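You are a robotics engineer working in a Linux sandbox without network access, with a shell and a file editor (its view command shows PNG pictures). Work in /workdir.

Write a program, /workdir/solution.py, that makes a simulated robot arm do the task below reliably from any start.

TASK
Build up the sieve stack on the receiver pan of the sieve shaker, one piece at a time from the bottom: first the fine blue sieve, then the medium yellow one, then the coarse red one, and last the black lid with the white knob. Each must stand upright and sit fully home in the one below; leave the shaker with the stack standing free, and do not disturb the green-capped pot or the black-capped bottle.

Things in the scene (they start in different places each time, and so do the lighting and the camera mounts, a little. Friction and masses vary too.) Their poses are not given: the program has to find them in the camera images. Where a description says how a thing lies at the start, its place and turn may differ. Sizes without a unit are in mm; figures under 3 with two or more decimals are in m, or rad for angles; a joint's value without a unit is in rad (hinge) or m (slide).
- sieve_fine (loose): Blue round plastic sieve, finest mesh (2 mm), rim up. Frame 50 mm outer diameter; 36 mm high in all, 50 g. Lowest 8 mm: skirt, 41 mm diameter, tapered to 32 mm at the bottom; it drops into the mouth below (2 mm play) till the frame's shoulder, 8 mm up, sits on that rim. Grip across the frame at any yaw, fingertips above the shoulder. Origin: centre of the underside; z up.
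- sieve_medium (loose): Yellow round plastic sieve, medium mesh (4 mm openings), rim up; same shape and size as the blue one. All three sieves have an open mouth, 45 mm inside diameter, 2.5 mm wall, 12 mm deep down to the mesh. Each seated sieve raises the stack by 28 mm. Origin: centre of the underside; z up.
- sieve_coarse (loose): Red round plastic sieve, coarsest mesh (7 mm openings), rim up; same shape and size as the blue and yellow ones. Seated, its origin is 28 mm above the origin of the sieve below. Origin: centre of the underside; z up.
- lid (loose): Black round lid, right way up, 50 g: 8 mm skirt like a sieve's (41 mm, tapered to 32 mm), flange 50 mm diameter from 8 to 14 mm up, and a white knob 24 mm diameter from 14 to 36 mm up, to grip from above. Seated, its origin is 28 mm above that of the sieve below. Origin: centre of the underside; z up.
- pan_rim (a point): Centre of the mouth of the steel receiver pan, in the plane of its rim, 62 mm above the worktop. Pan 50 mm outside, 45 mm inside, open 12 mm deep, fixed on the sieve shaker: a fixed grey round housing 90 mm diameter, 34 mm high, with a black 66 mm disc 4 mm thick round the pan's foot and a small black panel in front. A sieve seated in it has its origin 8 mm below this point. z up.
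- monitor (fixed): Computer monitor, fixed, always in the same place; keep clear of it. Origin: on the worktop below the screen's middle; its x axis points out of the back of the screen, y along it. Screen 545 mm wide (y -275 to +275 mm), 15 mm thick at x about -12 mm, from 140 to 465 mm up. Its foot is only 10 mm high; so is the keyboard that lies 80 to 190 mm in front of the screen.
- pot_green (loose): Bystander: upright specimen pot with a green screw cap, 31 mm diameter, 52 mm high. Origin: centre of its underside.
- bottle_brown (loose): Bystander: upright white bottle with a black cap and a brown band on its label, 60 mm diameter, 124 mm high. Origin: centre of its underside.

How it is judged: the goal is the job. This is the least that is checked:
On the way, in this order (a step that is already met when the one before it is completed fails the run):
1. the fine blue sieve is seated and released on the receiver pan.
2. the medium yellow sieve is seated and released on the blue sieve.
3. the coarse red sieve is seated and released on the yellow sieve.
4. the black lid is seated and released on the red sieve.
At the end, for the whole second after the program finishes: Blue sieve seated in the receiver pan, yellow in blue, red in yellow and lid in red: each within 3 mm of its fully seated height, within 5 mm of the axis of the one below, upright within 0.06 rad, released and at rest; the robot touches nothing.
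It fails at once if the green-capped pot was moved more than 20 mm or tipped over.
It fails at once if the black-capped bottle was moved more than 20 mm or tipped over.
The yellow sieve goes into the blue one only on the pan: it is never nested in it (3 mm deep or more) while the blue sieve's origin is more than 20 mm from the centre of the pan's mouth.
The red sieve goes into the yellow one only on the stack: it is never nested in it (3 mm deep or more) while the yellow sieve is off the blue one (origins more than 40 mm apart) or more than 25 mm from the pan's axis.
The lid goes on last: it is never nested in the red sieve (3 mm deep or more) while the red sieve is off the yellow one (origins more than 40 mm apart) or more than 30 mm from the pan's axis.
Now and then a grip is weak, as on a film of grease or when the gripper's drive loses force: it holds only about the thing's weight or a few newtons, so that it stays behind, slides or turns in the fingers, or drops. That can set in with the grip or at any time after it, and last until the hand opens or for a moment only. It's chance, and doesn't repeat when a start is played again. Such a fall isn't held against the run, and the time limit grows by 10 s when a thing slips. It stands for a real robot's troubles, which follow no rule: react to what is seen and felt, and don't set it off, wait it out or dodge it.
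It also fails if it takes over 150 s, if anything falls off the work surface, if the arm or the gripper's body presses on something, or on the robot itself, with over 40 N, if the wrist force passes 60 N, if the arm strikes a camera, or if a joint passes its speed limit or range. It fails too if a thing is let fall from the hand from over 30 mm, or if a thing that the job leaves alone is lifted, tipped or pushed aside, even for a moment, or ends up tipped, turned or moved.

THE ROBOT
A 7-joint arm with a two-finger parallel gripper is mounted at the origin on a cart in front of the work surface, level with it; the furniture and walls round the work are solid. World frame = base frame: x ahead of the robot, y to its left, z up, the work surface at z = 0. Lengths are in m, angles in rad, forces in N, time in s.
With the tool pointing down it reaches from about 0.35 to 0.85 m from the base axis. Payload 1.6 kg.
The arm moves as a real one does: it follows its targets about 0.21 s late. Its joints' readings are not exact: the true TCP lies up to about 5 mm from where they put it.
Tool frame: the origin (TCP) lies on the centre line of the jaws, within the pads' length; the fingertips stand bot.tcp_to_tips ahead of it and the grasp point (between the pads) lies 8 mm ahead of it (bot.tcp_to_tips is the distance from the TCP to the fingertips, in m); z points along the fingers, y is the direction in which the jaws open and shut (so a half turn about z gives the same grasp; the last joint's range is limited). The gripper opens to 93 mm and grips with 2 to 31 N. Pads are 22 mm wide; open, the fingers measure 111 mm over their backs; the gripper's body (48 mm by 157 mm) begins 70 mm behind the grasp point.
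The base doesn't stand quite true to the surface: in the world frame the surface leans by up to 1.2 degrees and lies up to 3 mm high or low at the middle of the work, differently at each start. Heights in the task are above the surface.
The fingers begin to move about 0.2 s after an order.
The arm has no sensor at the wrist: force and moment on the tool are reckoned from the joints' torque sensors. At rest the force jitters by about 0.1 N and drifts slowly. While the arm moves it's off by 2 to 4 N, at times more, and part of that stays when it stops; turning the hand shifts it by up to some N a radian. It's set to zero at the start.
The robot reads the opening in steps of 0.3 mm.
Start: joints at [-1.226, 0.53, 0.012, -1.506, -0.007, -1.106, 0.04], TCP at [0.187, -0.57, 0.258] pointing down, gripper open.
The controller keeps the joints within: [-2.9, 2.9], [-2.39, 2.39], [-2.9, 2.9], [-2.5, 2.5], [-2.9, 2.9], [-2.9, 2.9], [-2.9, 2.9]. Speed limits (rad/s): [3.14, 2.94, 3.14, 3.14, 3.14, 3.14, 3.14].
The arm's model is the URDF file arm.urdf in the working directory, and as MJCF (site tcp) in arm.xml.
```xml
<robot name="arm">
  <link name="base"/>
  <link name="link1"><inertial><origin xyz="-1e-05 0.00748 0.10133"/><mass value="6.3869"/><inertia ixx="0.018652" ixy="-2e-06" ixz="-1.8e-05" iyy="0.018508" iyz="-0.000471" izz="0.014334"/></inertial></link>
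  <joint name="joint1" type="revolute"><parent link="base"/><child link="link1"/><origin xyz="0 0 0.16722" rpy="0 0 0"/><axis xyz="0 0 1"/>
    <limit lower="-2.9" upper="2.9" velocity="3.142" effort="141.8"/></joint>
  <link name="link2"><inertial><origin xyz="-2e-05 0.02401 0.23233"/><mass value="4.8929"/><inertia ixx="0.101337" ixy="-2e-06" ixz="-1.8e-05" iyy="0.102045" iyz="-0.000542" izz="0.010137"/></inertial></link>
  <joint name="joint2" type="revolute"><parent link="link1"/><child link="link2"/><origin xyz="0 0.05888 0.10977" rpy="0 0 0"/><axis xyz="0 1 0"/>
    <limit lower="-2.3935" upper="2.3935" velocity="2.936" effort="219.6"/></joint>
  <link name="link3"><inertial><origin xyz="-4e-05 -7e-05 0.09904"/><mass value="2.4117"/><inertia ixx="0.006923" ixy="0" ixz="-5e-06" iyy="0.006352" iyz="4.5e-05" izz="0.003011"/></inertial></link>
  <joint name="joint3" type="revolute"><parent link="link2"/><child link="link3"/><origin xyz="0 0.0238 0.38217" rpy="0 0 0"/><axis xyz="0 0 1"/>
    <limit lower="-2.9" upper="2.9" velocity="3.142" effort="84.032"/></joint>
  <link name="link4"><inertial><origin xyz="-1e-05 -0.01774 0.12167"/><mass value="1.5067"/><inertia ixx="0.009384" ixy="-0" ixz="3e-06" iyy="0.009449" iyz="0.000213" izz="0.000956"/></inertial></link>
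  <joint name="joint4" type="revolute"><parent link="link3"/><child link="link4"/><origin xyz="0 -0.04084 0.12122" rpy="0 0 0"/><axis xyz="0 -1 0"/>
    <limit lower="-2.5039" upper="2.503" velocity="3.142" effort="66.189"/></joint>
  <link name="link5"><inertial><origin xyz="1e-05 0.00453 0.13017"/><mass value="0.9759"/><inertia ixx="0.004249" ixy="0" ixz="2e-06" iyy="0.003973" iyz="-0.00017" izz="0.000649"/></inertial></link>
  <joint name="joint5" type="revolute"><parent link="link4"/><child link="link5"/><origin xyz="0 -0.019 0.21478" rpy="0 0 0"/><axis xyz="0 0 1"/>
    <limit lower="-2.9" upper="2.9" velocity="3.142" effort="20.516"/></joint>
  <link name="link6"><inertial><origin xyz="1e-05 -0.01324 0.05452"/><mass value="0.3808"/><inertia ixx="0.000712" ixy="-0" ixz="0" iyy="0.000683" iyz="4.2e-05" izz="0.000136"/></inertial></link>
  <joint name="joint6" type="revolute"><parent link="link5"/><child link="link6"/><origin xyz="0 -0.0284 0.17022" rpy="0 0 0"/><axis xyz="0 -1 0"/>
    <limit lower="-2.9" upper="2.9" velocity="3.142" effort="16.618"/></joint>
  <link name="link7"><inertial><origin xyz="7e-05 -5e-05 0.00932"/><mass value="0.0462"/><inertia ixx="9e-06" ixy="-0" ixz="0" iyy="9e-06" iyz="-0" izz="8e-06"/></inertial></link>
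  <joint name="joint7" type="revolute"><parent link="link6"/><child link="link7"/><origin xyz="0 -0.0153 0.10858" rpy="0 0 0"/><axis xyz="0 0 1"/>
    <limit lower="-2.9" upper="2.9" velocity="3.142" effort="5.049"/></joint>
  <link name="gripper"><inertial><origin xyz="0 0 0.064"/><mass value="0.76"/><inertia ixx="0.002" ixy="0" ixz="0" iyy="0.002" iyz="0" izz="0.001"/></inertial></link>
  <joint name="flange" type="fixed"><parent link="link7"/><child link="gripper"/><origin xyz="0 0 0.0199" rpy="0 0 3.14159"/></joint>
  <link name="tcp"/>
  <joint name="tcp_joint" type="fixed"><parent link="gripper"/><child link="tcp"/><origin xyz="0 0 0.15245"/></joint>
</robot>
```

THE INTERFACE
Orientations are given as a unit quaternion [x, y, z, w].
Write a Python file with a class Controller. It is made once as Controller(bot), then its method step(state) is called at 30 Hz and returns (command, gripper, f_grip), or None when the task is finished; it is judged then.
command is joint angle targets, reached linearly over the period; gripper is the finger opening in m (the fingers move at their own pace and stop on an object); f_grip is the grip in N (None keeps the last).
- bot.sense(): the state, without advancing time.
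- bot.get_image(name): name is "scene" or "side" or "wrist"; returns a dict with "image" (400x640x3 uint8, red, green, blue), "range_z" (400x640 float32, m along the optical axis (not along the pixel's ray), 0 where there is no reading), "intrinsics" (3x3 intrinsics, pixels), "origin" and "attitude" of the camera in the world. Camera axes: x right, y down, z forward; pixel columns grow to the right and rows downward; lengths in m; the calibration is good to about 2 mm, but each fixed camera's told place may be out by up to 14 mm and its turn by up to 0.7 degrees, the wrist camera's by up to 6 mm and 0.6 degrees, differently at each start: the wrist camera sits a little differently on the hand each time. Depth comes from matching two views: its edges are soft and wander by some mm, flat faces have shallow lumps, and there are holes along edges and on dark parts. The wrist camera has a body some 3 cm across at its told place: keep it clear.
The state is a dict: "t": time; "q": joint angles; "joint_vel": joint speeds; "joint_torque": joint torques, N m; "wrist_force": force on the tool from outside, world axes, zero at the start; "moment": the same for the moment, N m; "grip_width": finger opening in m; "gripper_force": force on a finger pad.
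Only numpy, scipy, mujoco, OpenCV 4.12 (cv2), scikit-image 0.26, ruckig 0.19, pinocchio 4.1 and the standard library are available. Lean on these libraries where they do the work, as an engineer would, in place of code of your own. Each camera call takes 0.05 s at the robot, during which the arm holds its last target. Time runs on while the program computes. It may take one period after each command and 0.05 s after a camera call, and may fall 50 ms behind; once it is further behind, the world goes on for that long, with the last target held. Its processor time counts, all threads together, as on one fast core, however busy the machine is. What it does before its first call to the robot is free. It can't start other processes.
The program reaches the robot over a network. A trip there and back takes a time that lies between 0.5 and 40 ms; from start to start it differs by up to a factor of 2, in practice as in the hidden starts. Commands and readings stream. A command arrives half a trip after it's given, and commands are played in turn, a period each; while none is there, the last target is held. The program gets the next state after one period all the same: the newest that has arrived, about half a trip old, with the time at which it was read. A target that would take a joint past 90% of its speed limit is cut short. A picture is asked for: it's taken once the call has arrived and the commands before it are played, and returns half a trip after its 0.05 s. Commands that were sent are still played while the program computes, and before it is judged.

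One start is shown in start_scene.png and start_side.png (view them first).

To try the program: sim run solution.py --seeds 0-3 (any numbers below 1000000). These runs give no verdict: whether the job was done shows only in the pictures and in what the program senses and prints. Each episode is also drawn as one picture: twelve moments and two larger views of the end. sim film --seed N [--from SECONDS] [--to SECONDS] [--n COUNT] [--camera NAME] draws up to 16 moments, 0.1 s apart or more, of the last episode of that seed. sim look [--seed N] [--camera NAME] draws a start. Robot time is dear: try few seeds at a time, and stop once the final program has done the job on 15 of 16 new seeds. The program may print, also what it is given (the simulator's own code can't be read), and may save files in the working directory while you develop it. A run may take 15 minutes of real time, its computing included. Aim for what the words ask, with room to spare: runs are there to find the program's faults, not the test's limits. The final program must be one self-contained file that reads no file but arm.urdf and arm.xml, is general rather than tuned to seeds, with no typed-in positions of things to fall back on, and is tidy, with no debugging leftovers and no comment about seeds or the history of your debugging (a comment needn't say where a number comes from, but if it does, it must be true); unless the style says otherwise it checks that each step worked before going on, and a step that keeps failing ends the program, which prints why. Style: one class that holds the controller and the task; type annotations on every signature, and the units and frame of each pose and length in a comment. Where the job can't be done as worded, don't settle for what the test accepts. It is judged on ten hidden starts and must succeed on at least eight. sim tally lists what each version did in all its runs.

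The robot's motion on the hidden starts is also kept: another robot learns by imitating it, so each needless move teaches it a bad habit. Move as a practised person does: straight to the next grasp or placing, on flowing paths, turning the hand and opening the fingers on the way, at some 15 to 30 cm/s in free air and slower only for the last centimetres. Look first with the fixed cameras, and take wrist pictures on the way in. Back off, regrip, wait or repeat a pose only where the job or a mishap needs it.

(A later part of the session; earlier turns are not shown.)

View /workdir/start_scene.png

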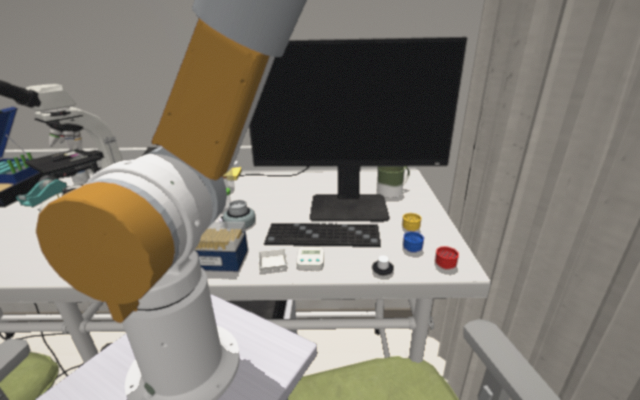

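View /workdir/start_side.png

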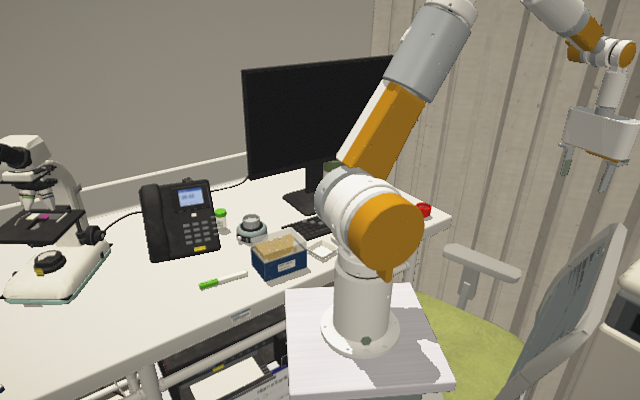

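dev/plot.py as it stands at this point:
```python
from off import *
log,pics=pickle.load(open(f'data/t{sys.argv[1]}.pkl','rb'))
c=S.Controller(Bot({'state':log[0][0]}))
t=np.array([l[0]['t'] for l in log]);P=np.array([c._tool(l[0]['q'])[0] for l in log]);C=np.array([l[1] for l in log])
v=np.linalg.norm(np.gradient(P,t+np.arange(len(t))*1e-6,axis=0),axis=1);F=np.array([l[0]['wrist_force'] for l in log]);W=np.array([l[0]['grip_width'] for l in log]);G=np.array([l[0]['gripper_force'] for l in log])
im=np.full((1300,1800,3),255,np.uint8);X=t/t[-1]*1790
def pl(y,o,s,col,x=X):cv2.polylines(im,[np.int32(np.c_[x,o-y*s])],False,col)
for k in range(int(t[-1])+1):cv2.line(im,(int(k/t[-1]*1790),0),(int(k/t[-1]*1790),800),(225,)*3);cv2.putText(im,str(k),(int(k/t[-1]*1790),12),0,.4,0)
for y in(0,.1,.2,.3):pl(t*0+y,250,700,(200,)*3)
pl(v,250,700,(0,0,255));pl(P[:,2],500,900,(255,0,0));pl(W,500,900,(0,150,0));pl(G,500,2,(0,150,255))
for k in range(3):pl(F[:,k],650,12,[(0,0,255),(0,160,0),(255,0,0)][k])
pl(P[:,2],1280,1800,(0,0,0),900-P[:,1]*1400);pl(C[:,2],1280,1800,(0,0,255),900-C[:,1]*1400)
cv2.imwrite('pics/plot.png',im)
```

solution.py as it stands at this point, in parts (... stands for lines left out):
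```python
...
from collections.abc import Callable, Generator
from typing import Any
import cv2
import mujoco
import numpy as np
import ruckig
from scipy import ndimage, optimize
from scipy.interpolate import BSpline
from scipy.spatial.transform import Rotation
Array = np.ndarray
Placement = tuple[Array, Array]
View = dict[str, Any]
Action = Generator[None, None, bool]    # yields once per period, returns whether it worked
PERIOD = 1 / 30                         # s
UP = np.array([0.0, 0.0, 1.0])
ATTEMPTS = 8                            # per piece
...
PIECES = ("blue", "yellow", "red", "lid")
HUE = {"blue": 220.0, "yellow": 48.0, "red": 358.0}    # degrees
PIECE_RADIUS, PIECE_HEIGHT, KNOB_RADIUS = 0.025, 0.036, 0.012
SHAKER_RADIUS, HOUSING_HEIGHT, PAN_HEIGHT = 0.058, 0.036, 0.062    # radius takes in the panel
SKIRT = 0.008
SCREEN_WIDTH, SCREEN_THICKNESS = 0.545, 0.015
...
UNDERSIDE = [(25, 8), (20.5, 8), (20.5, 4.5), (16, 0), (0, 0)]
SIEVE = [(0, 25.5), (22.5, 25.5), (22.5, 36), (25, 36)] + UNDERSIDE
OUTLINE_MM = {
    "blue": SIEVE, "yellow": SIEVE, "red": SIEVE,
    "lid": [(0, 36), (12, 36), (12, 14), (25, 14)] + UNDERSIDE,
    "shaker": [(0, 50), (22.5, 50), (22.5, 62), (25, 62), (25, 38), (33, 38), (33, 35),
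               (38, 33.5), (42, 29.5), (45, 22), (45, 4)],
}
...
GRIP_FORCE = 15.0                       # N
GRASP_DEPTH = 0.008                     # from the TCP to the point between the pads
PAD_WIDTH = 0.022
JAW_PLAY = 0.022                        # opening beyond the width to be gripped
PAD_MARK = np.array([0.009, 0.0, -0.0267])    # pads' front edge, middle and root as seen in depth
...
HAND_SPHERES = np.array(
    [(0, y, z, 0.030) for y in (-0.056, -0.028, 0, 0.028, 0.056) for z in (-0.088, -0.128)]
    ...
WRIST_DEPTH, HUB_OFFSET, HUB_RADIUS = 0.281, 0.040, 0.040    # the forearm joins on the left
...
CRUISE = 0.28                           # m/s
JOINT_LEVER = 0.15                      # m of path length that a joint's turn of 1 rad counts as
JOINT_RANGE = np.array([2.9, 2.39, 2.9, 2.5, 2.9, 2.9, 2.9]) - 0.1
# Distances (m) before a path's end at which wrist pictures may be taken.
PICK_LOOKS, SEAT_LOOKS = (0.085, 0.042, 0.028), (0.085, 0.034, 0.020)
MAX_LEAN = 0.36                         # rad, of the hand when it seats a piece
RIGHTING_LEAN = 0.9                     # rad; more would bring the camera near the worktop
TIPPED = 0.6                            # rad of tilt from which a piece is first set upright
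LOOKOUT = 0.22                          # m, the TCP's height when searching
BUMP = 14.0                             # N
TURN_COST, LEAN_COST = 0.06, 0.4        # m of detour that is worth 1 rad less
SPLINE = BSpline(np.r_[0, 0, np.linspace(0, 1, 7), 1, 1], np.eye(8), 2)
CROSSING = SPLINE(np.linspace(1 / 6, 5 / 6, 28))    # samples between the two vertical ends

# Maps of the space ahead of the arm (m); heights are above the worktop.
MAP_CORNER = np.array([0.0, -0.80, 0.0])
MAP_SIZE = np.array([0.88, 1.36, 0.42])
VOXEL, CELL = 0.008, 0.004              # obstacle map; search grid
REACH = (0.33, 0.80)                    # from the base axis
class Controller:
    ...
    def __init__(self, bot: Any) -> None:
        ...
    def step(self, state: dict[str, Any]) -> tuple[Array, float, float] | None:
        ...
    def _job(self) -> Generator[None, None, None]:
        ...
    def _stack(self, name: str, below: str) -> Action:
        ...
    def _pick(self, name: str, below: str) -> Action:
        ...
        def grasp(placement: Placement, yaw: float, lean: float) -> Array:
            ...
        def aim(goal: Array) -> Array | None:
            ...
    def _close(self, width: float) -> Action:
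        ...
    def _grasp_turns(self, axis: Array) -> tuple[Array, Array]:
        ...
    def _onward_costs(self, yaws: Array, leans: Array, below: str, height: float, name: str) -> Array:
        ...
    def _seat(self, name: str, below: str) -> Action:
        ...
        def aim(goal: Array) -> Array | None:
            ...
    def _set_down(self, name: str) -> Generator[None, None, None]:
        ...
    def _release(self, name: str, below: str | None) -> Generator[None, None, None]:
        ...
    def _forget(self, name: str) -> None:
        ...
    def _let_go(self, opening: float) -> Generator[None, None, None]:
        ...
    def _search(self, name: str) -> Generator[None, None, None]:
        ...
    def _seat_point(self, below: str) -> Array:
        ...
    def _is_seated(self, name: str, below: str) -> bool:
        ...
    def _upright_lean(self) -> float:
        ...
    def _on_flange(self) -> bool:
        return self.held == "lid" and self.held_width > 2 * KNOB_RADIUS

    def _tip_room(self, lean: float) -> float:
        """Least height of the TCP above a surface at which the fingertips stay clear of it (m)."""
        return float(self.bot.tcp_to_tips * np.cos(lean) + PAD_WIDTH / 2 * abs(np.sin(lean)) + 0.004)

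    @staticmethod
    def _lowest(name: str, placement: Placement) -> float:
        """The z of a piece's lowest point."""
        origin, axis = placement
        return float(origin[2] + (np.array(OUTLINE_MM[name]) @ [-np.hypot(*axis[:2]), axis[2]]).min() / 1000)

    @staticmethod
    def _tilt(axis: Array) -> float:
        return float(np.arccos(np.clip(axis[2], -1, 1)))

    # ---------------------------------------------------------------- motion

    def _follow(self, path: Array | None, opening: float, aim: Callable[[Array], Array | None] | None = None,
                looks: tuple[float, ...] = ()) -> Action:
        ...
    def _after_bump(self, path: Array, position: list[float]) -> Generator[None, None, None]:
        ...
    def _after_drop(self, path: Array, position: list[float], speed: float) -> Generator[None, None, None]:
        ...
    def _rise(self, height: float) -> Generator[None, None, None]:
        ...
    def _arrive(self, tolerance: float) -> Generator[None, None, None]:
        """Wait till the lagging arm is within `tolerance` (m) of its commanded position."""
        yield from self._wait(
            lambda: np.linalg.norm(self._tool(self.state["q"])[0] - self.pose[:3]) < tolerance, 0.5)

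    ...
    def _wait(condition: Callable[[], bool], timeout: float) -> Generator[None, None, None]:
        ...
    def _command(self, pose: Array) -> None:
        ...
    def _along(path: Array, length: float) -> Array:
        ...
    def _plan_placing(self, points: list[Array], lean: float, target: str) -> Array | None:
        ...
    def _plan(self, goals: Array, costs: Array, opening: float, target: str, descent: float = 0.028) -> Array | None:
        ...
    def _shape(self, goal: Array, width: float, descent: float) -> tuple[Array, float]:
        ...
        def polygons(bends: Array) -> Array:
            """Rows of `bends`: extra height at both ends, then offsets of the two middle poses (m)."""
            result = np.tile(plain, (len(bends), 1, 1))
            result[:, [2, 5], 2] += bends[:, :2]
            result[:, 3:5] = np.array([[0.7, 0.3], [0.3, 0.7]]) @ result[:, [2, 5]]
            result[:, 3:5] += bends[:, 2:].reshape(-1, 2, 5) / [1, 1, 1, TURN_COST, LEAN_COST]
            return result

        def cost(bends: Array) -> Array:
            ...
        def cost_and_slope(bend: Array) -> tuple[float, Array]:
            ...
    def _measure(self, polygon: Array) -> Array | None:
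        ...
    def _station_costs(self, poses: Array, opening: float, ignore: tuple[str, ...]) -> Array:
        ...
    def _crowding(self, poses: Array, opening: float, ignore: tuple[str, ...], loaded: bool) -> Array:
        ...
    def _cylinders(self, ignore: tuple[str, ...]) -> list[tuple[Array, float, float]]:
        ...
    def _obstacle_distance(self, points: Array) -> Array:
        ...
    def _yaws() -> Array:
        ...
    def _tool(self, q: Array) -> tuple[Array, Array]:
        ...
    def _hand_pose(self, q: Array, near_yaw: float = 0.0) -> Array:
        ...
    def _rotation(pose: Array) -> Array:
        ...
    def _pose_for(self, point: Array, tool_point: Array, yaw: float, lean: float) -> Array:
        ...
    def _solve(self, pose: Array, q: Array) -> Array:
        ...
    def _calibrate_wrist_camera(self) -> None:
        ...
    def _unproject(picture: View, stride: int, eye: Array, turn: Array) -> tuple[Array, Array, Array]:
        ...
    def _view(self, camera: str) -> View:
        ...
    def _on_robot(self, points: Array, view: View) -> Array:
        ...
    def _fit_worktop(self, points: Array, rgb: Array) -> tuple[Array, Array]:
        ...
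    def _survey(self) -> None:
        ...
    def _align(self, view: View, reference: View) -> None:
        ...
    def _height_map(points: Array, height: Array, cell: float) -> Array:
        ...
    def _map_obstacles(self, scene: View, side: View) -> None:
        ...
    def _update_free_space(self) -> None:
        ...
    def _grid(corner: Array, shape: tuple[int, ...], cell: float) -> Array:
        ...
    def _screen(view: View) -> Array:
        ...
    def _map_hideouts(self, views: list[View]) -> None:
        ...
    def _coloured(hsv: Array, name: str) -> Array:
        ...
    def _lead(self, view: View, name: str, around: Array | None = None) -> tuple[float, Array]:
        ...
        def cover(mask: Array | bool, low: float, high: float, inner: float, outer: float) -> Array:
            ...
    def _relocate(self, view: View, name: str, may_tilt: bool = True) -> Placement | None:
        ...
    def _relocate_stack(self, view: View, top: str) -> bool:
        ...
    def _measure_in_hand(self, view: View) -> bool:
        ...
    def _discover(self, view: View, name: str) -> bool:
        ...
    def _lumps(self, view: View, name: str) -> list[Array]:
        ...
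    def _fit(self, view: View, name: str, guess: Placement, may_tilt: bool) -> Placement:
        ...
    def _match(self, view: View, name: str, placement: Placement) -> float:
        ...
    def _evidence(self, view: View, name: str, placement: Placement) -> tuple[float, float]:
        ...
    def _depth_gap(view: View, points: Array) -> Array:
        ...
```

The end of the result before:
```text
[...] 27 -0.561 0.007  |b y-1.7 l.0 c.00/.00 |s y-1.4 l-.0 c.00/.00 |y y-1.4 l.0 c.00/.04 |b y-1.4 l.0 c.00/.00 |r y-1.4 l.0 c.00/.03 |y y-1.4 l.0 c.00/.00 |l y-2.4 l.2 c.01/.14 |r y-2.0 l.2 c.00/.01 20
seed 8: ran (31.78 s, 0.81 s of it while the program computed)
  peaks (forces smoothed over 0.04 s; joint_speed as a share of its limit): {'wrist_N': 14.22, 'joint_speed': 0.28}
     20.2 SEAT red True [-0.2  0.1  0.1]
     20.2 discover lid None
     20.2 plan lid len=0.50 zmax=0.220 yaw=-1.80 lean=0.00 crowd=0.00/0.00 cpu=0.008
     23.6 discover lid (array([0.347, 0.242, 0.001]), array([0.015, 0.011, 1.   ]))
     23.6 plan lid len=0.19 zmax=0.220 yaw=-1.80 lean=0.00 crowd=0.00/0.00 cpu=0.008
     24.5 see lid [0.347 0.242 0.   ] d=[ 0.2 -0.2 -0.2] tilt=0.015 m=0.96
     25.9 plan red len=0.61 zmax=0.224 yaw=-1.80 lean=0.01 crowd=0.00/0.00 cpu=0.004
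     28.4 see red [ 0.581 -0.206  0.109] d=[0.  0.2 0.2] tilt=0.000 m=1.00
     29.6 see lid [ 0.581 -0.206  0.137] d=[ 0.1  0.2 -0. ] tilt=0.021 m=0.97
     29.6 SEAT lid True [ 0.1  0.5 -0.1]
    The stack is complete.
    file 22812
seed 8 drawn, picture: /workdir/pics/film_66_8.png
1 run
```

```bash
cd /workdir; python dev/plot.py 22812
```

View /workdir/pics/plot.png

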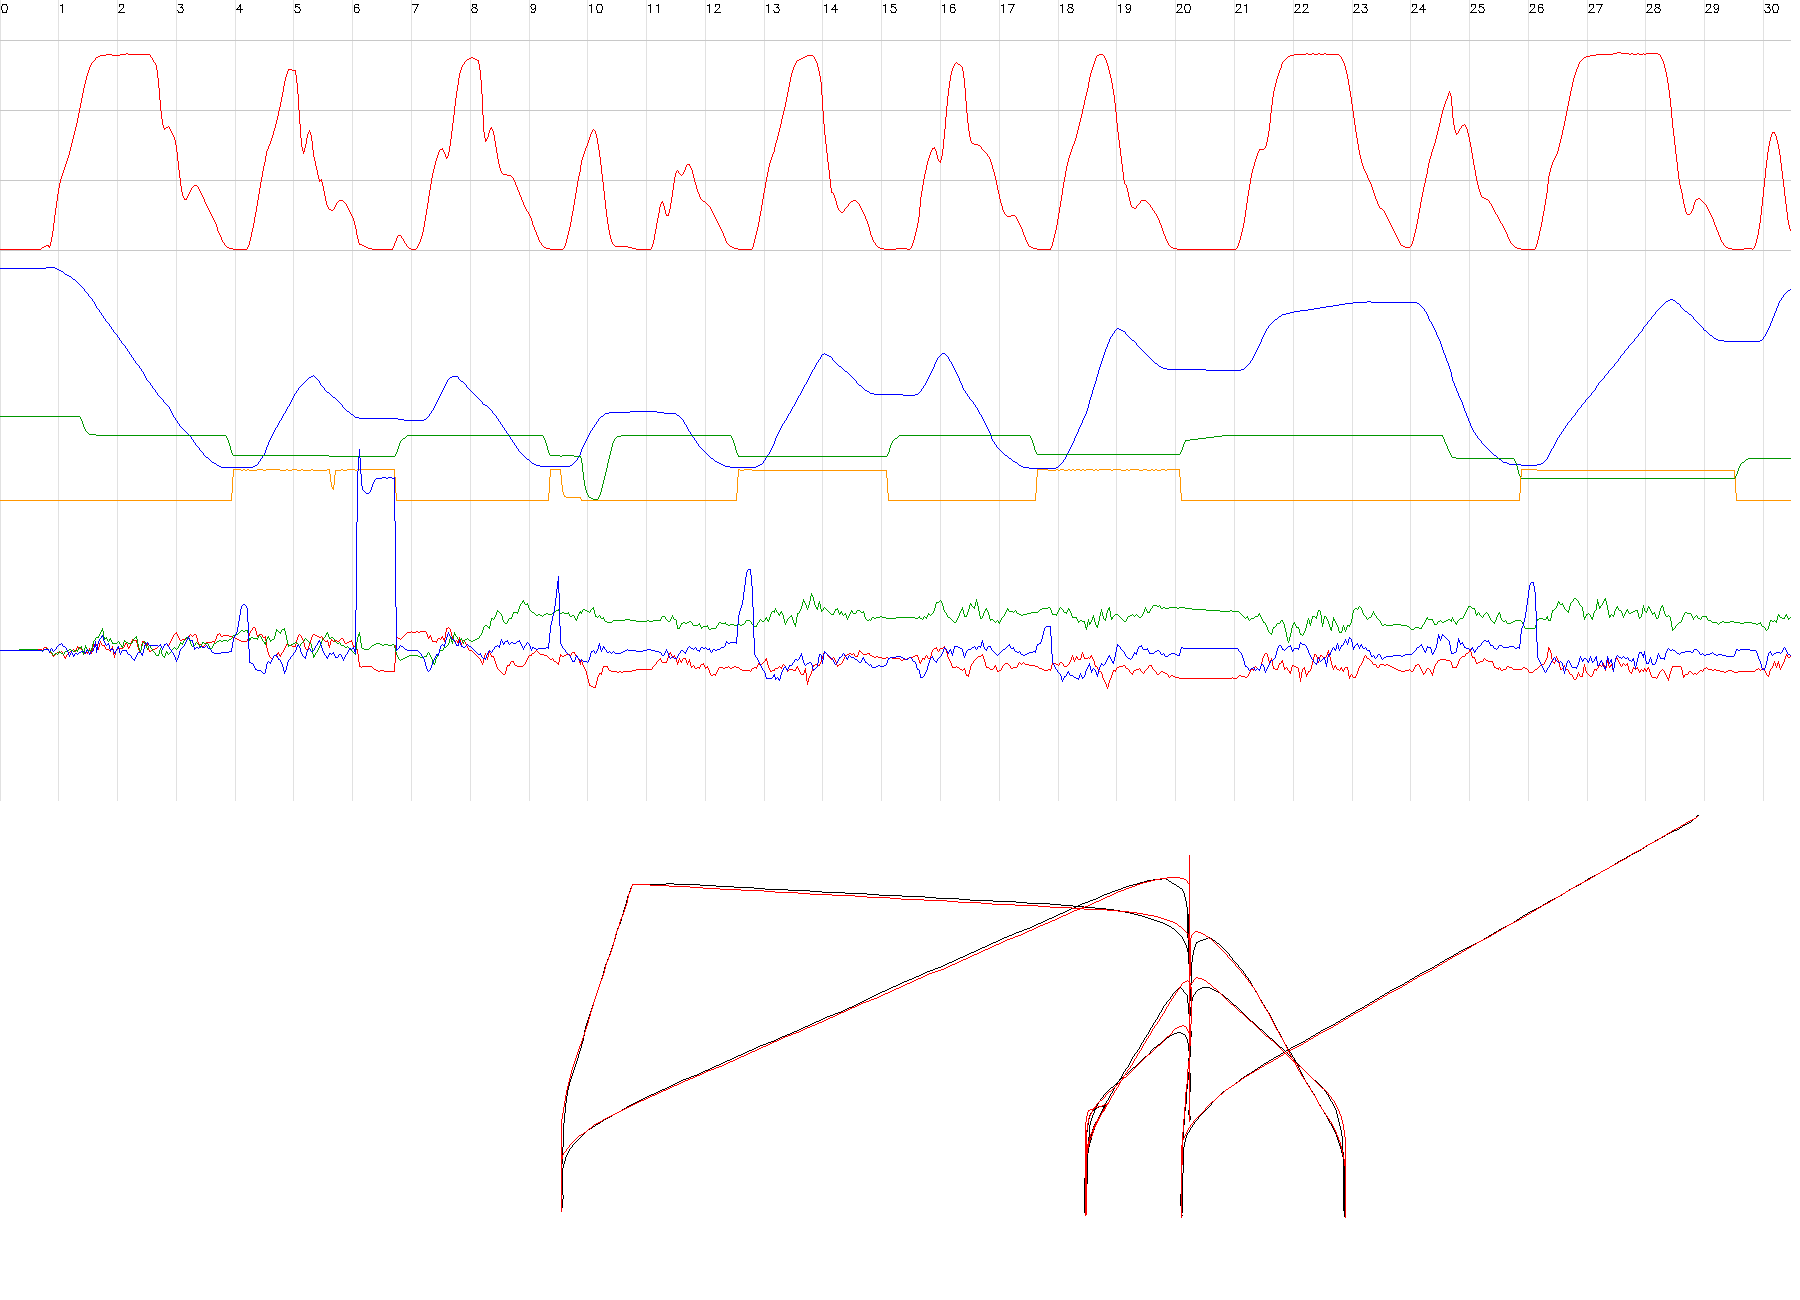

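```bash
cd /workdir; python - <<'E'
s=open('solution.py').read()
def rep(a,b):
    global s
    assert s.count(a)==1,a
    s=s.replace(a,b)
def between(a,b,new):
    global s
    i=s.index(a);j=s.index(b,i);s=s[:i]+new+s[j:]
between('        """Wait till the lagging arm',"    @staticmethod\n    def _wait",'''        """Wait till the lagging arm is within `tolerance` (m) of its target or has touched down."""
        yield from self._wait(
            lambda: np.linalg.norm(self._tool(self.state["q"])[0] - self.pose[:3]) < tolerance
            or self.state["wrist_force"][2] > TOUCH, 0.5)

''')
between("BUMP =","TURN_COST,","TOUCH, BUMP = 7.0, 14.0                 # N on the hand: a piece has landed; the hand is blocked\n")
open('solution.py','w').write(s)
E
sed -n 285,610p solution.py
```

```bash
cd /workdir; sim run solution.py --seeds 1000-1007 | cut -c1-170
```

```text
    def _let_go(self, opening: float) -> Generator[None, None, None]:
        self.held, self.opening = None, opening
        yield from self._wait(lambda: self.state["grip_width"] > opening - 0.008, 0.9)

    def _search(self, name: str) -> Generator[None, None, None]:
        """Find a thing that is hidden or has been dropped: from here, else from above each lead."""
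        if self._discover(self._view("wrist"), name):
            return
        for lost in (True, False) if name in self.last_seen else (False,):
            scene, side = self._view("scene"), self._view("side")
            score, lead = max(self._lead(scene, name), self._lead(side, name), key=lambda lead: lead[0])
            points = [self.last_seen[name]] if lost else self.hideouts
            for point in ([lead] if score > 0.3 else []) + points + self._lumps(scene, name)[:1]:
                goals = np.array([[*(share * point[:2]), LOOKOUT, yaw, lean] for yaw in self._yaws()
                                  for lean in (0, 0.2) for share in (1.0, 0.9)])
                costs = LEAN_COST * goals[:, 4] + np.linalg.norm(goals[:, :2] - point[:2], axis=1)
                if (yield from self._follow(self._plan(goals, costs, self.opening, name, 0.0), self.opening)):
                    yield from self._arrive(0.02)
                    if self._discover(self._view("wrist"), name):
                        return
        raise RuntimeError(f"the {name} cannot be found")

    def _seat_point(self, below: str) -> Array:
        """Where the origin of a piece seated on `below` lies."""
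        return self.things[below][0] + ((PAN_HEIGHT if below == "shaker" else PIECE_HEIGHT) - SKIRT) * UP

    def _is_seated(self, name: str, below: str) -> bool:
        if name not in self.things:
            return False
        origin, axis = self.things[name]
        error = origin - self._seat_point(below)
        return bool(np.hypot(*error[:2]) < 0.0045 and abs(error[2]) < 0.0025 and self._tilt(axis) < 0.07)

    def _upright_lean(self) -> float:
        """The hand's lean at which the held piece is upright."""
        axis = self.in_hand[1]
        return float(np.arctan2(-axis[0], -axis[2]))

    def _on_flange(self) -> bool:
        return self.held == "lid" and self.held_width > 2 * KNOB_RADIUS

    def _tip_room(self, lean: float) -> float:
        """Least height of the TCP above a surface at which the fingertips stay clear of it (m)."""
        return float(self.bot.tcp_to_tips * np.cos(lean) + PAD_WIDTH / 2 * abs(np.sin(lean)) + 0.004)

    @staticmethod
    def _lowest(name: str, placement: Placement) -> float:
        """The z of a piece's lowest point."""
        origin, axis = placement
        return float(origin[2] + (np.array(OUTLINE_MM[name]) @ [-np.hypot(*axis[:2]), axis[2]]).min() / 1000)

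    @staticmethod
    def _tilt(axis: Array) -> float:
        return float(np.arccos(np.clip(axis[2], -1, 1)))

    # ---------------------------------------------------------------- motion

    def _follow(self, path: Array | None, opening: float, aim: Callable[[Array], Array | None] | None = None,
                looks: tuple[float, ...] = ()) -> Action:
        """Run along a path of rows [length, hand pose], setting the fingers on the way.

        At the distances `looks` before the end, `aim` takes a wrist picture and returns the
        corrected goal pose or None, until one confirms the goal. The last distance is a gate,
        which the hand passes only when it is lined up with a confirmed goal.
        """
        if path is None:
            return False
        end, goal = path[-1, 0], path[-1, 1:]
        gate = max(0.0, end - min(looks, default=0.03))
        generator = ruckig.Ruckig(6, PERIOD)            # path length, then the five corrections
        now, then = ruckig.InputParameter(6), ruckig.OutputParameter(6)
        now.synchronization = ruckig.Synchronization.No
        now.max_acceleration = [0.8, 0.6, 0.6, 0.6, 3.0, 3.0]
        now.max_jerk = [6.0, 6.0, 6.0, 6.0, 30.0, 30.0]
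        correction, calm_force = np.zeros(5), np.array(self.state["wrist_force"])
        while True:
            done, offset = now.current_position[0], np.array(now.current_position[1:])
            if looks and end - done <= looks[0] + 1e-4:
                looks = looks[1:]
                if not looks:
                    yield from self._arrive(0.004)
                aimed = aim(goal + correction)
                change = np.inf if aimed is None else np.linalg.norm((aimed - goal - correction)[:3])
                if change < 0.05:
                    correction = aimed - goal
                if change < 0.012 and (self.held is None or len(looks) < 2):
                    looks = ()
                elif not looks:
                    print("The wrist camera does not confirm the goal.")
                    return False
            lined_up = not looks and np.abs((correction - offset) * [1, 1, 1, 0.1, 0.1]).max() < 0.003
            speed = min(CRUISE, 0.09 + 2.5 * done, 0.035 + 2.2 * (end - done))
            now.max_velocity = [speed, 0.1, 0.1, 0.1, 0.6, 0.6]
            now.target_position = [end if lined_up else gate, *correction]
            result = generator.update(now, then)
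            then.pass_to_input(now)
            self._command(self._along(path, then.new_position[0]) + then.new_position[1:])
            if done > min(0.05, end / 3):
                self.opening = opening
            yield
            if self.held and self.state["grip_width"] < self.held_width - 0.008:
                yield from self._after_drop(path, now.current_position, now.current_velocity[0])
                return False
            if done < gate:
                calm_force += 0.1 * (self.state["wrist_force"] - calm_force)
            if done > 0.03 and np.linalg.norm(self.state["wrist_force"] - calm_force) > BUMP:
                yield from self._after_bump(path, now.current_position)
                return False
            if lined_up and result == ruckig.Result.Finished:
                return True

    def _after_bump(self, path: Array, position: list[float]) -> Generator[None, None, None]:
        """Go back along the path from where the lagging arm is, away from what it has met."""
        print("The hand has met something.")
        actual = self._tool(self.state["q"])[0] - position[1:4]
        reached = min(position[0], path[np.linalg.norm(path[:, 1:4] - actual, axis=1).argmin(), 0])
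        for share in np.sin(np.linspace(0, np.pi / 2, 12)):
            self._command(self._along(path, reached - 0.025 * share) + position[1:])
            yield

    def _after_drop(self, path: Array, position: list[float], speed: float) -> Generator[None, None, None]:
        """Brake along the path, open the empty hand and let the fallen piece come to rest."""
        print(f"The {self.held} piece has slipped from the fingers.")
        self.last_seen[self.held] = np.append(self._tool(self.state["q"])[0][:2], self.homes[self.held][2])
        self.held, self.opening = None, self.held_width + JAW_PLAY
        length = position[0]
        for share in np.linspace(0.85, 0.0, 7):
            length += share * speed * PERIOD
            self._command(self._along(path, length) + position[1:])
            yield
        yield from self._wait(lambda: False, 0.6)

    def _rise(self, height: float) -> Generator[None, None, None]:
        start = self.pose
        for share in (1 - np.cos(np.linspace(0, np.pi, 17)[1:])) / 2:
            self._command(start + [0, 0, share * height, 0, 0])
            yield

    def _arrive(self, tolerance: float) -> Generator[None, None, None]:
        """Wait till the lagging arm is within `tolerance` (m) of its target or has touched down."""
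        yield from self._wait(
            lambda: np.linalg.norm(self._tool(self.state["q"])[0] - self.pose[:3]) < tolerance
            or self.state["wrist_force"][2] > TOUCH, 0.5)

    @staticmethod
    def _wait(condition: Callable[[], bool], timeout: float) -> Generator[None, None, None]:
        for _ in range(round(timeout / PERIOD)):
            if condition():
                return
            yield

    def _command(self, pose: Array) -> None:
        self.pose, self.q = pose, self._solve(pose, self.q)

    @staticmethod
    def _along(path: Array, length: float) -> Array:
        return np.array([np.interp(length, path[:, 0], column) for column in path[:, 1:].T])

    # -------------------------------------------------------------- planning

    def _plan_placing(self, points: list[Array], lean: float, target: str) -> Array | None:
        """Path that brings the held piece's origin to one of `points`, at whichever yaw suits best."""
        goals = np.array([self._pose_for(point, self.in_hand[0], yaw, lean)
                          for point in points for yaw in np.append(self._yaws(), self.pose[3])])
        distances = np.linalg.norm(goals[:, :2] - self.pose[:2], axis=1)
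        return self._plan(goals, distances - distances.min(), self.held_width + JAW_PLAY, target)

    def _plan(self, goals: Array, costs: Array, opening: float, target: str, descent: float = 0.028) -> Array | None:
        """Best path to one of the goal poses: up, across in an arc, and straight down for `descent`.

        Returns rows [length, hand pose]. `target` is the thing that the hand may touch at the end.
        """
        width = self.held_width if self.held else opening
        costs = (costs + self._station_costs(goals, opening, (target,))
                 + TURN_COST * np.abs(goals[:, 3] - self.pose[3]))
        best_cost, best_path, tried = np.inf, None, []
        for index in np.argsort(costs):
            goal = goals[index]
            if costs[index] > min(best_cost - 0.06, 50) or (len(tried) >= 3 and best_path is not None):
                break
            if any((np.abs(goal - other) < [0.04, 0.04, 0.04, 0.4, 0.05]).all() for other in tried):
                continue
            tried.append(goal)
            polygon, detour = self._shape(goal, width, descent)
            if costs[index] + detour < best_cost and (path := self._measure(polygon)) is not None:
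                best_cost, best_path = costs[index] + detour, path
        if best_cost > 6:
            print(f"There is no clear way to the {target}.")
            return None
        return best_path

    def _shape(self, goal: Array, width: float, descent: float) -> tuple[Array, float]:
        """The spline's control polygon to this goal pose, and its cost beyond the plain arc's (m)."""
        start = self.pose
        under = [top for centre, _, top in self._cylinders(()) if np.hypot(*(centre - start[:2])) < 0.05]
        lift = max([0.012 if self.held else 0.0] + [top + 0.028 - start[2] for top in under])
        plain = np.array([start] * 4 + [goal] * 4)
        plain[:, 2] += [0, lift, lift + 0.03 * (lift > 0), 0, 0, descent + 0.03 * (descent > 0), descent, 0]

        ends = self._crowding(np.array([plain[1], plain[6]]), width, (), False)
        fading = np.linspace(1.5, -3, len(CROSSING)).clip(0, 1)
        unavoidable = ends[0] * fading + ends[1] * fading[::-1]

        def polygons(bends: Array) -> Array:
            """Rows of `bends`: extra height at both ends, then offsets of the two middle poses (m)."""
            result = np.tile(plain, (len(bends), 1, 1))
            result[:, [2, 5], 2] += bends[:, :2]
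            result[:, 3:5] = np.array([[0.7, 0.3], [0.3, 0.7]]) @ result[:, [2, 5]]
            result[:, 3:5] += bends[:, 2:].reshape(-1, 2, 5) / [1, 1, 1, TURN_COST, LEAN_COST]
            return result

        def cost(bends: Array) -> Array:
            curves = (CROSSING @ polygons(bends)).reshape(-1, 5)
            crowding = self._crowding(curves, width, (), self.held is not None).reshape(len(bends), -1)
            crowding = (crowding - unavoidable).clip(0)
            return (0.7 * bends[:, :2].sum(axis=1) + 6 * (bends ** 2).sum(axis=1)
                    + 4 * crowding.mean(axis=1) + 2 * crowding.max(axis=1))

        def cost_and_slope(bend: Array) -> tuple[float, Array]:
            values = cost(np.vstack([bend, bend + 0.001 * np.eye(12)]))
            return values[0], (values[1:] - values[0]) / 0.001

        inward = -0.08 * (start[:2] + goal[:2]) / np.hypot(*(start[:2] + goal[:2]))
        trials = np.array([[rise, drop, *first * inward, 0, 0, 0, *second * inward, 0, 0, 0]
                          for rise, drop in ((0, 0), (0.06, 0), (0, 0.06), (0.06, 0.06))
                          for first, second in ((0, 0), (1, 0), (0, 1), (1, 1), (2, 2))])
        values = cost(trials)
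        bend, value = trials[values.argmin()], values.min()
        if value > 0.02:
            bounds = [(0, 0.2)] * 2 + [(-0.2, 0.2), (-0.2, 0.2), (0, 0.15), (-0.1, 0.1), (-0.1, 0.1)] * 2
            result = optimize.minimize(cost_and_slope, bend, jac=True, bounds=bounds, method="L-BFGS-B",
                                       options={"maxfun": 30, "maxls": 6, "ftol": 1e-3})
            if result.fun < value:
                bend, value = result.x, result.fun
        return polygons(bend[None])[0], float(value)

    def _measure(self, polygon: Array) -> Array | None:
        """Rows [length, hand pose] along a spline, or None if the joints cannot follow it."""
        knots = np.linspace(0, 1, 31)
        joints = [self.q]
        for pose in SPLINE(knots[1:]) @ polygon:
            joints.append(self._solve(pose, joints[-1]))
        turned = np.abs(np.diff(joints, axis=0)).max(axis=1)
        missed = np.linalg.norm(self._tool(joints[-1])[0] - polygon[-1, :3])
        if (np.abs(joints) > JOINT_RANGE).any() or turned.max() > 0.8 or missed > 0.002:
            return None
        poses = SPLINE(np.linspace(0, 1, 301)) @ polygon
        moved = np.linalg.norm(np.diff(poses[:, :3], axis=0), axis=1)
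        steps = np.maximum(moved, JOINT_LEVER * np.repeat(turned, 10) / 10)
        return np.column_stack([np.append(0, np.cumsum(steps + 1e-9)), poses])

    def _station_costs(self, poses: Array, opening: float, ignore: tuple[str, ...]) -> Array:
        """Cost of standing at each pose: nearness to obstacles and to the last joint's limit."""
        twist = np.abs(poses[:, 3] - np.arctan2(poses[:, 1], poses[:, 0]))
        return 2 * self._crowding(poses, opening, ignore, False) + np.where(twist > 2.65, 100.0, 0.0)

    def _crowding(self, poses: Array, opening: float, ignore: tuple[str, ...], loaded: bool) -> Array:
        """Per pose: 0 if every part of the hand keeps its margin from obstacles, 1 at contact."""
        # Rows (x, y, z, radius, margin) in m, tool frame.
        spheres = [(*sphere, 0.030) for sphere in HAND_SPHERES]
        spheres += [(0, side * (opening / 2 + 0.002), z, 0.011, 0.018)
                    for side in (-1, 1) for z in (0.008, -0.015, -0.04)]
        if loaded:
            spheres.append((*(self.in_hand[0] + 0.016 * self.in_hand[1]), PIECE_RADIUS, 0.022))
        spheres = np.array(spheres)
        rotations = self._rotation(poses)
        centres = poses[:, None, :3] + np.einsum("nij,kj->nki", rotations, spheres[:, :3])
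        wrist = poses[:, :3] - WRIST_DEPTH * rotations[:, :, 2]
        left = np.cross(UP, wrist) / np.hypot(wrist[:, :1], wrist[:, 1:2])
        centres = np.concatenate([centres, (wrist + HUB_OFFSET * left)[:, None]], axis=1)
        radii, margins = np.append(spheres[:, 3], HUB_RADIUS), np.append(spheres[:, 4], 0.030)
        clearance = self._obstacle_distance(centres)
        for centre, radius, top in self._cylinders(ignore):
            beside = np.hypot(centres[..., 0] - centre[0], centres[..., 1] - centre[1]) - radius
            clearance = np.minimum(clearance, np.hypot(beside.clip(0), (centres[..., 2] - top).clip(0)))
        return ((1 - (clearance - radii) / margins).clip(0) ** 2).max(axis=1)

    def _cylinders(self, ignore: tuple[str, ...]) -> list[tuple[Array, float, float]]:
        """The located things as upright cylinders (centre xy, radius, z of the top)."""
        cylinders = []
        for name, (origin, axis) in self.things.items():
            if name == "shaker":
                cylinders.append((origin[:2], SHAKER_RADIUS, origin[2] + HOUSING_HEIGHT))
                if name not in ignore:
                    cylinders.append((origin[:2], PIECE_RADIUS, origin[2] + PAN_HEIGHT))
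            elif name not in ignore:
                middle, lying = origin + PIECE_HEIGHT / 2 * axis, np.hypot(*axis[:2])
                cylinders.append((middle[:2], PIECE_RADIUS + 0.005 * lying,
                                  middle[2] + PIECE_HEIGHT / 2 + 0.009 * lying))
        return cylinders

    def _obstacle_distance(self, points: Array) -> Array:
        """Distance from world points (..., 3) to the nearest mapped obstacle."""
        local = points - self.map_shift
        local[..., 2] -= local[..., :2] @ self.worktop[:2] + self.worktop[2]
        voxels = (local - MAP_CORNER) / VOXEL - 0.5
        return ndimage.map_coordinates(self.free_space, np.moveaxis(voxels, -1, 0), order=1, mode="nearest")

    @staticmethod
    def _yaws() -> Array:
        return np.arange(-3.3, 3.3, 0.15)

    # ------------------------------------------------------------ kinematics

    def _tool(self, q: Array) -> tuple[Array, Array]:
        """The TCP's position and rotation matrix at these joint angles."""
        self.data.qpos[:] = q
        mujoco.mj_kinematics(self.model, self.data)
        return self.data.site_xpos[0].copy(), self.data.site_xmat[0].reshape(3, 3).copy()

    def _hand_pose(self, q: Array, near_yaw: float = 0.0) -> Array:
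        position, rotation = self._tool(q)
        yaw = np.arctan2(rotation[0, 1], -rotation[1, 1])
        yaw = near_yaw + (yaw - near_yaw + np.pi) % (2 * np.pi) - np.pi
        return np.array([*position, yaw, np.arctan2(-rotation[2, 0], -rotation[2, 2])])

    @staticmethod
    def _rotation(pose: Array) -> Array:
        """Tool-to-world rotation matrix of a hand pose, or of each of an array of them."""
        angles = np.stack([np.full_like(pose[..., 3], np.pi, dtype=float), pose[..., 4], pose[..., 3]], -1)
        return Rotation.from_euler("xyz", angles).as_matrix()

    def _pose_for(self, point: Array, tool_point: Array, yaw: float, lean: float) -> Array:
        """The hand pose that puts `tool_point` (tool frame) at the world `point`."""
        pose = np.array([*point, yaw, lean])
        pose[:3] -= self._rotation(pose) @ tool_point
```

```text
seed 1000: ran (32.98 s, 0.48 s of it while the program computed)
  peaks (forces smoothed over 0.04 s; joint_speed as a share of its limit): {'wrist_N': 5.23, 'joint_speed': 0.57}
  printed:
    The stack is complete.
seed 1001: ran (26.81 s, 0.35 s of it while the program computed)
  peaks (forces smoothed over 0.04 s; joint_speed as a share of its limit): {'wrist_N': 4.46, 'joint_speed': 0.34}
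  printed:
    The stack is complete.
seed 1002: ran (31.63 s, 0.46 s of it while the program computed)
  peaks (forces smoothed over 0.04 s; joint_speed as a share of its limit): {'wrist_N': 4.42, 'joint_speed': 0.6}
  printed:
    The stack is complete.
seed 1003: ran (35.17 s, 1.62 s of it while the program computed)
  peaks (forces smoothed over 0.04 s; joint_speed as a share of its limit): {'wrist_N': 13.78, 'joint_speed': 0.6}
  printed:
    The hand has met something.
    The lid piece has slipped from the fingers.
    The stack is complete.
seed 1004: ran (26.92 s, 0.48 s of it while the program computed)
  peaks (forces smoothed over 0.04 s; joint_speed as a share of its limit): {'wrist_N': 6.89, 'joint_speed': 0.31}
  printed:
    The stack is complete.
seed 1005: ran (26.47 s, 0.39 s of it while the program computed)
  peaks (forces smoothed over 0.04 s; joint_speed as a share of its limit): {'wrist_N': 5.3, 'joint_speed': 0.27}
  printed:
    The stack is complete.
seed 1006: ran (32.54 s, 0.35 s of it while the program computed)
  peaks (forces smoothed over 0.04 s; joint_speed as a share of its limit): {'wrist_N': 4.57, 'joint_speed': 0.23}
  printed:
    The stack is complete.
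seed 1007: ran (32.24 s, 0.38 s of it while the program computed)
  peaks (forces smoothed over 0.04 s; joint_speed as a share of its limit): {'wrist_N': 4.71, 'joint_speed': 0.28}
  printed:
    The stack is complete.
seed 1000 drawn, picture: /workdir/pics/film_74_1000.png
seed 1001 drawn, picture: /workdir/pics/film_74_1001.png
seed 1002 drawn, picture: /workdir/pics/film_74_1002.png
seed 1003 drawn, picture: /workdir/pics/film_74_1003.png
seed 1004 drawn, picture: /workdir/pics/film_74_1004.png
seed 1005 drawn, picture: /workdir/pics/film_74_1005.png
seed 1006 drawn, picture: /workdir/pics/film_74_1006.png
seed 1007 drawn, picture: /workdir/pics/film_74_1007.png
8 run
```

View /workdir/pics/film_74_1003.png

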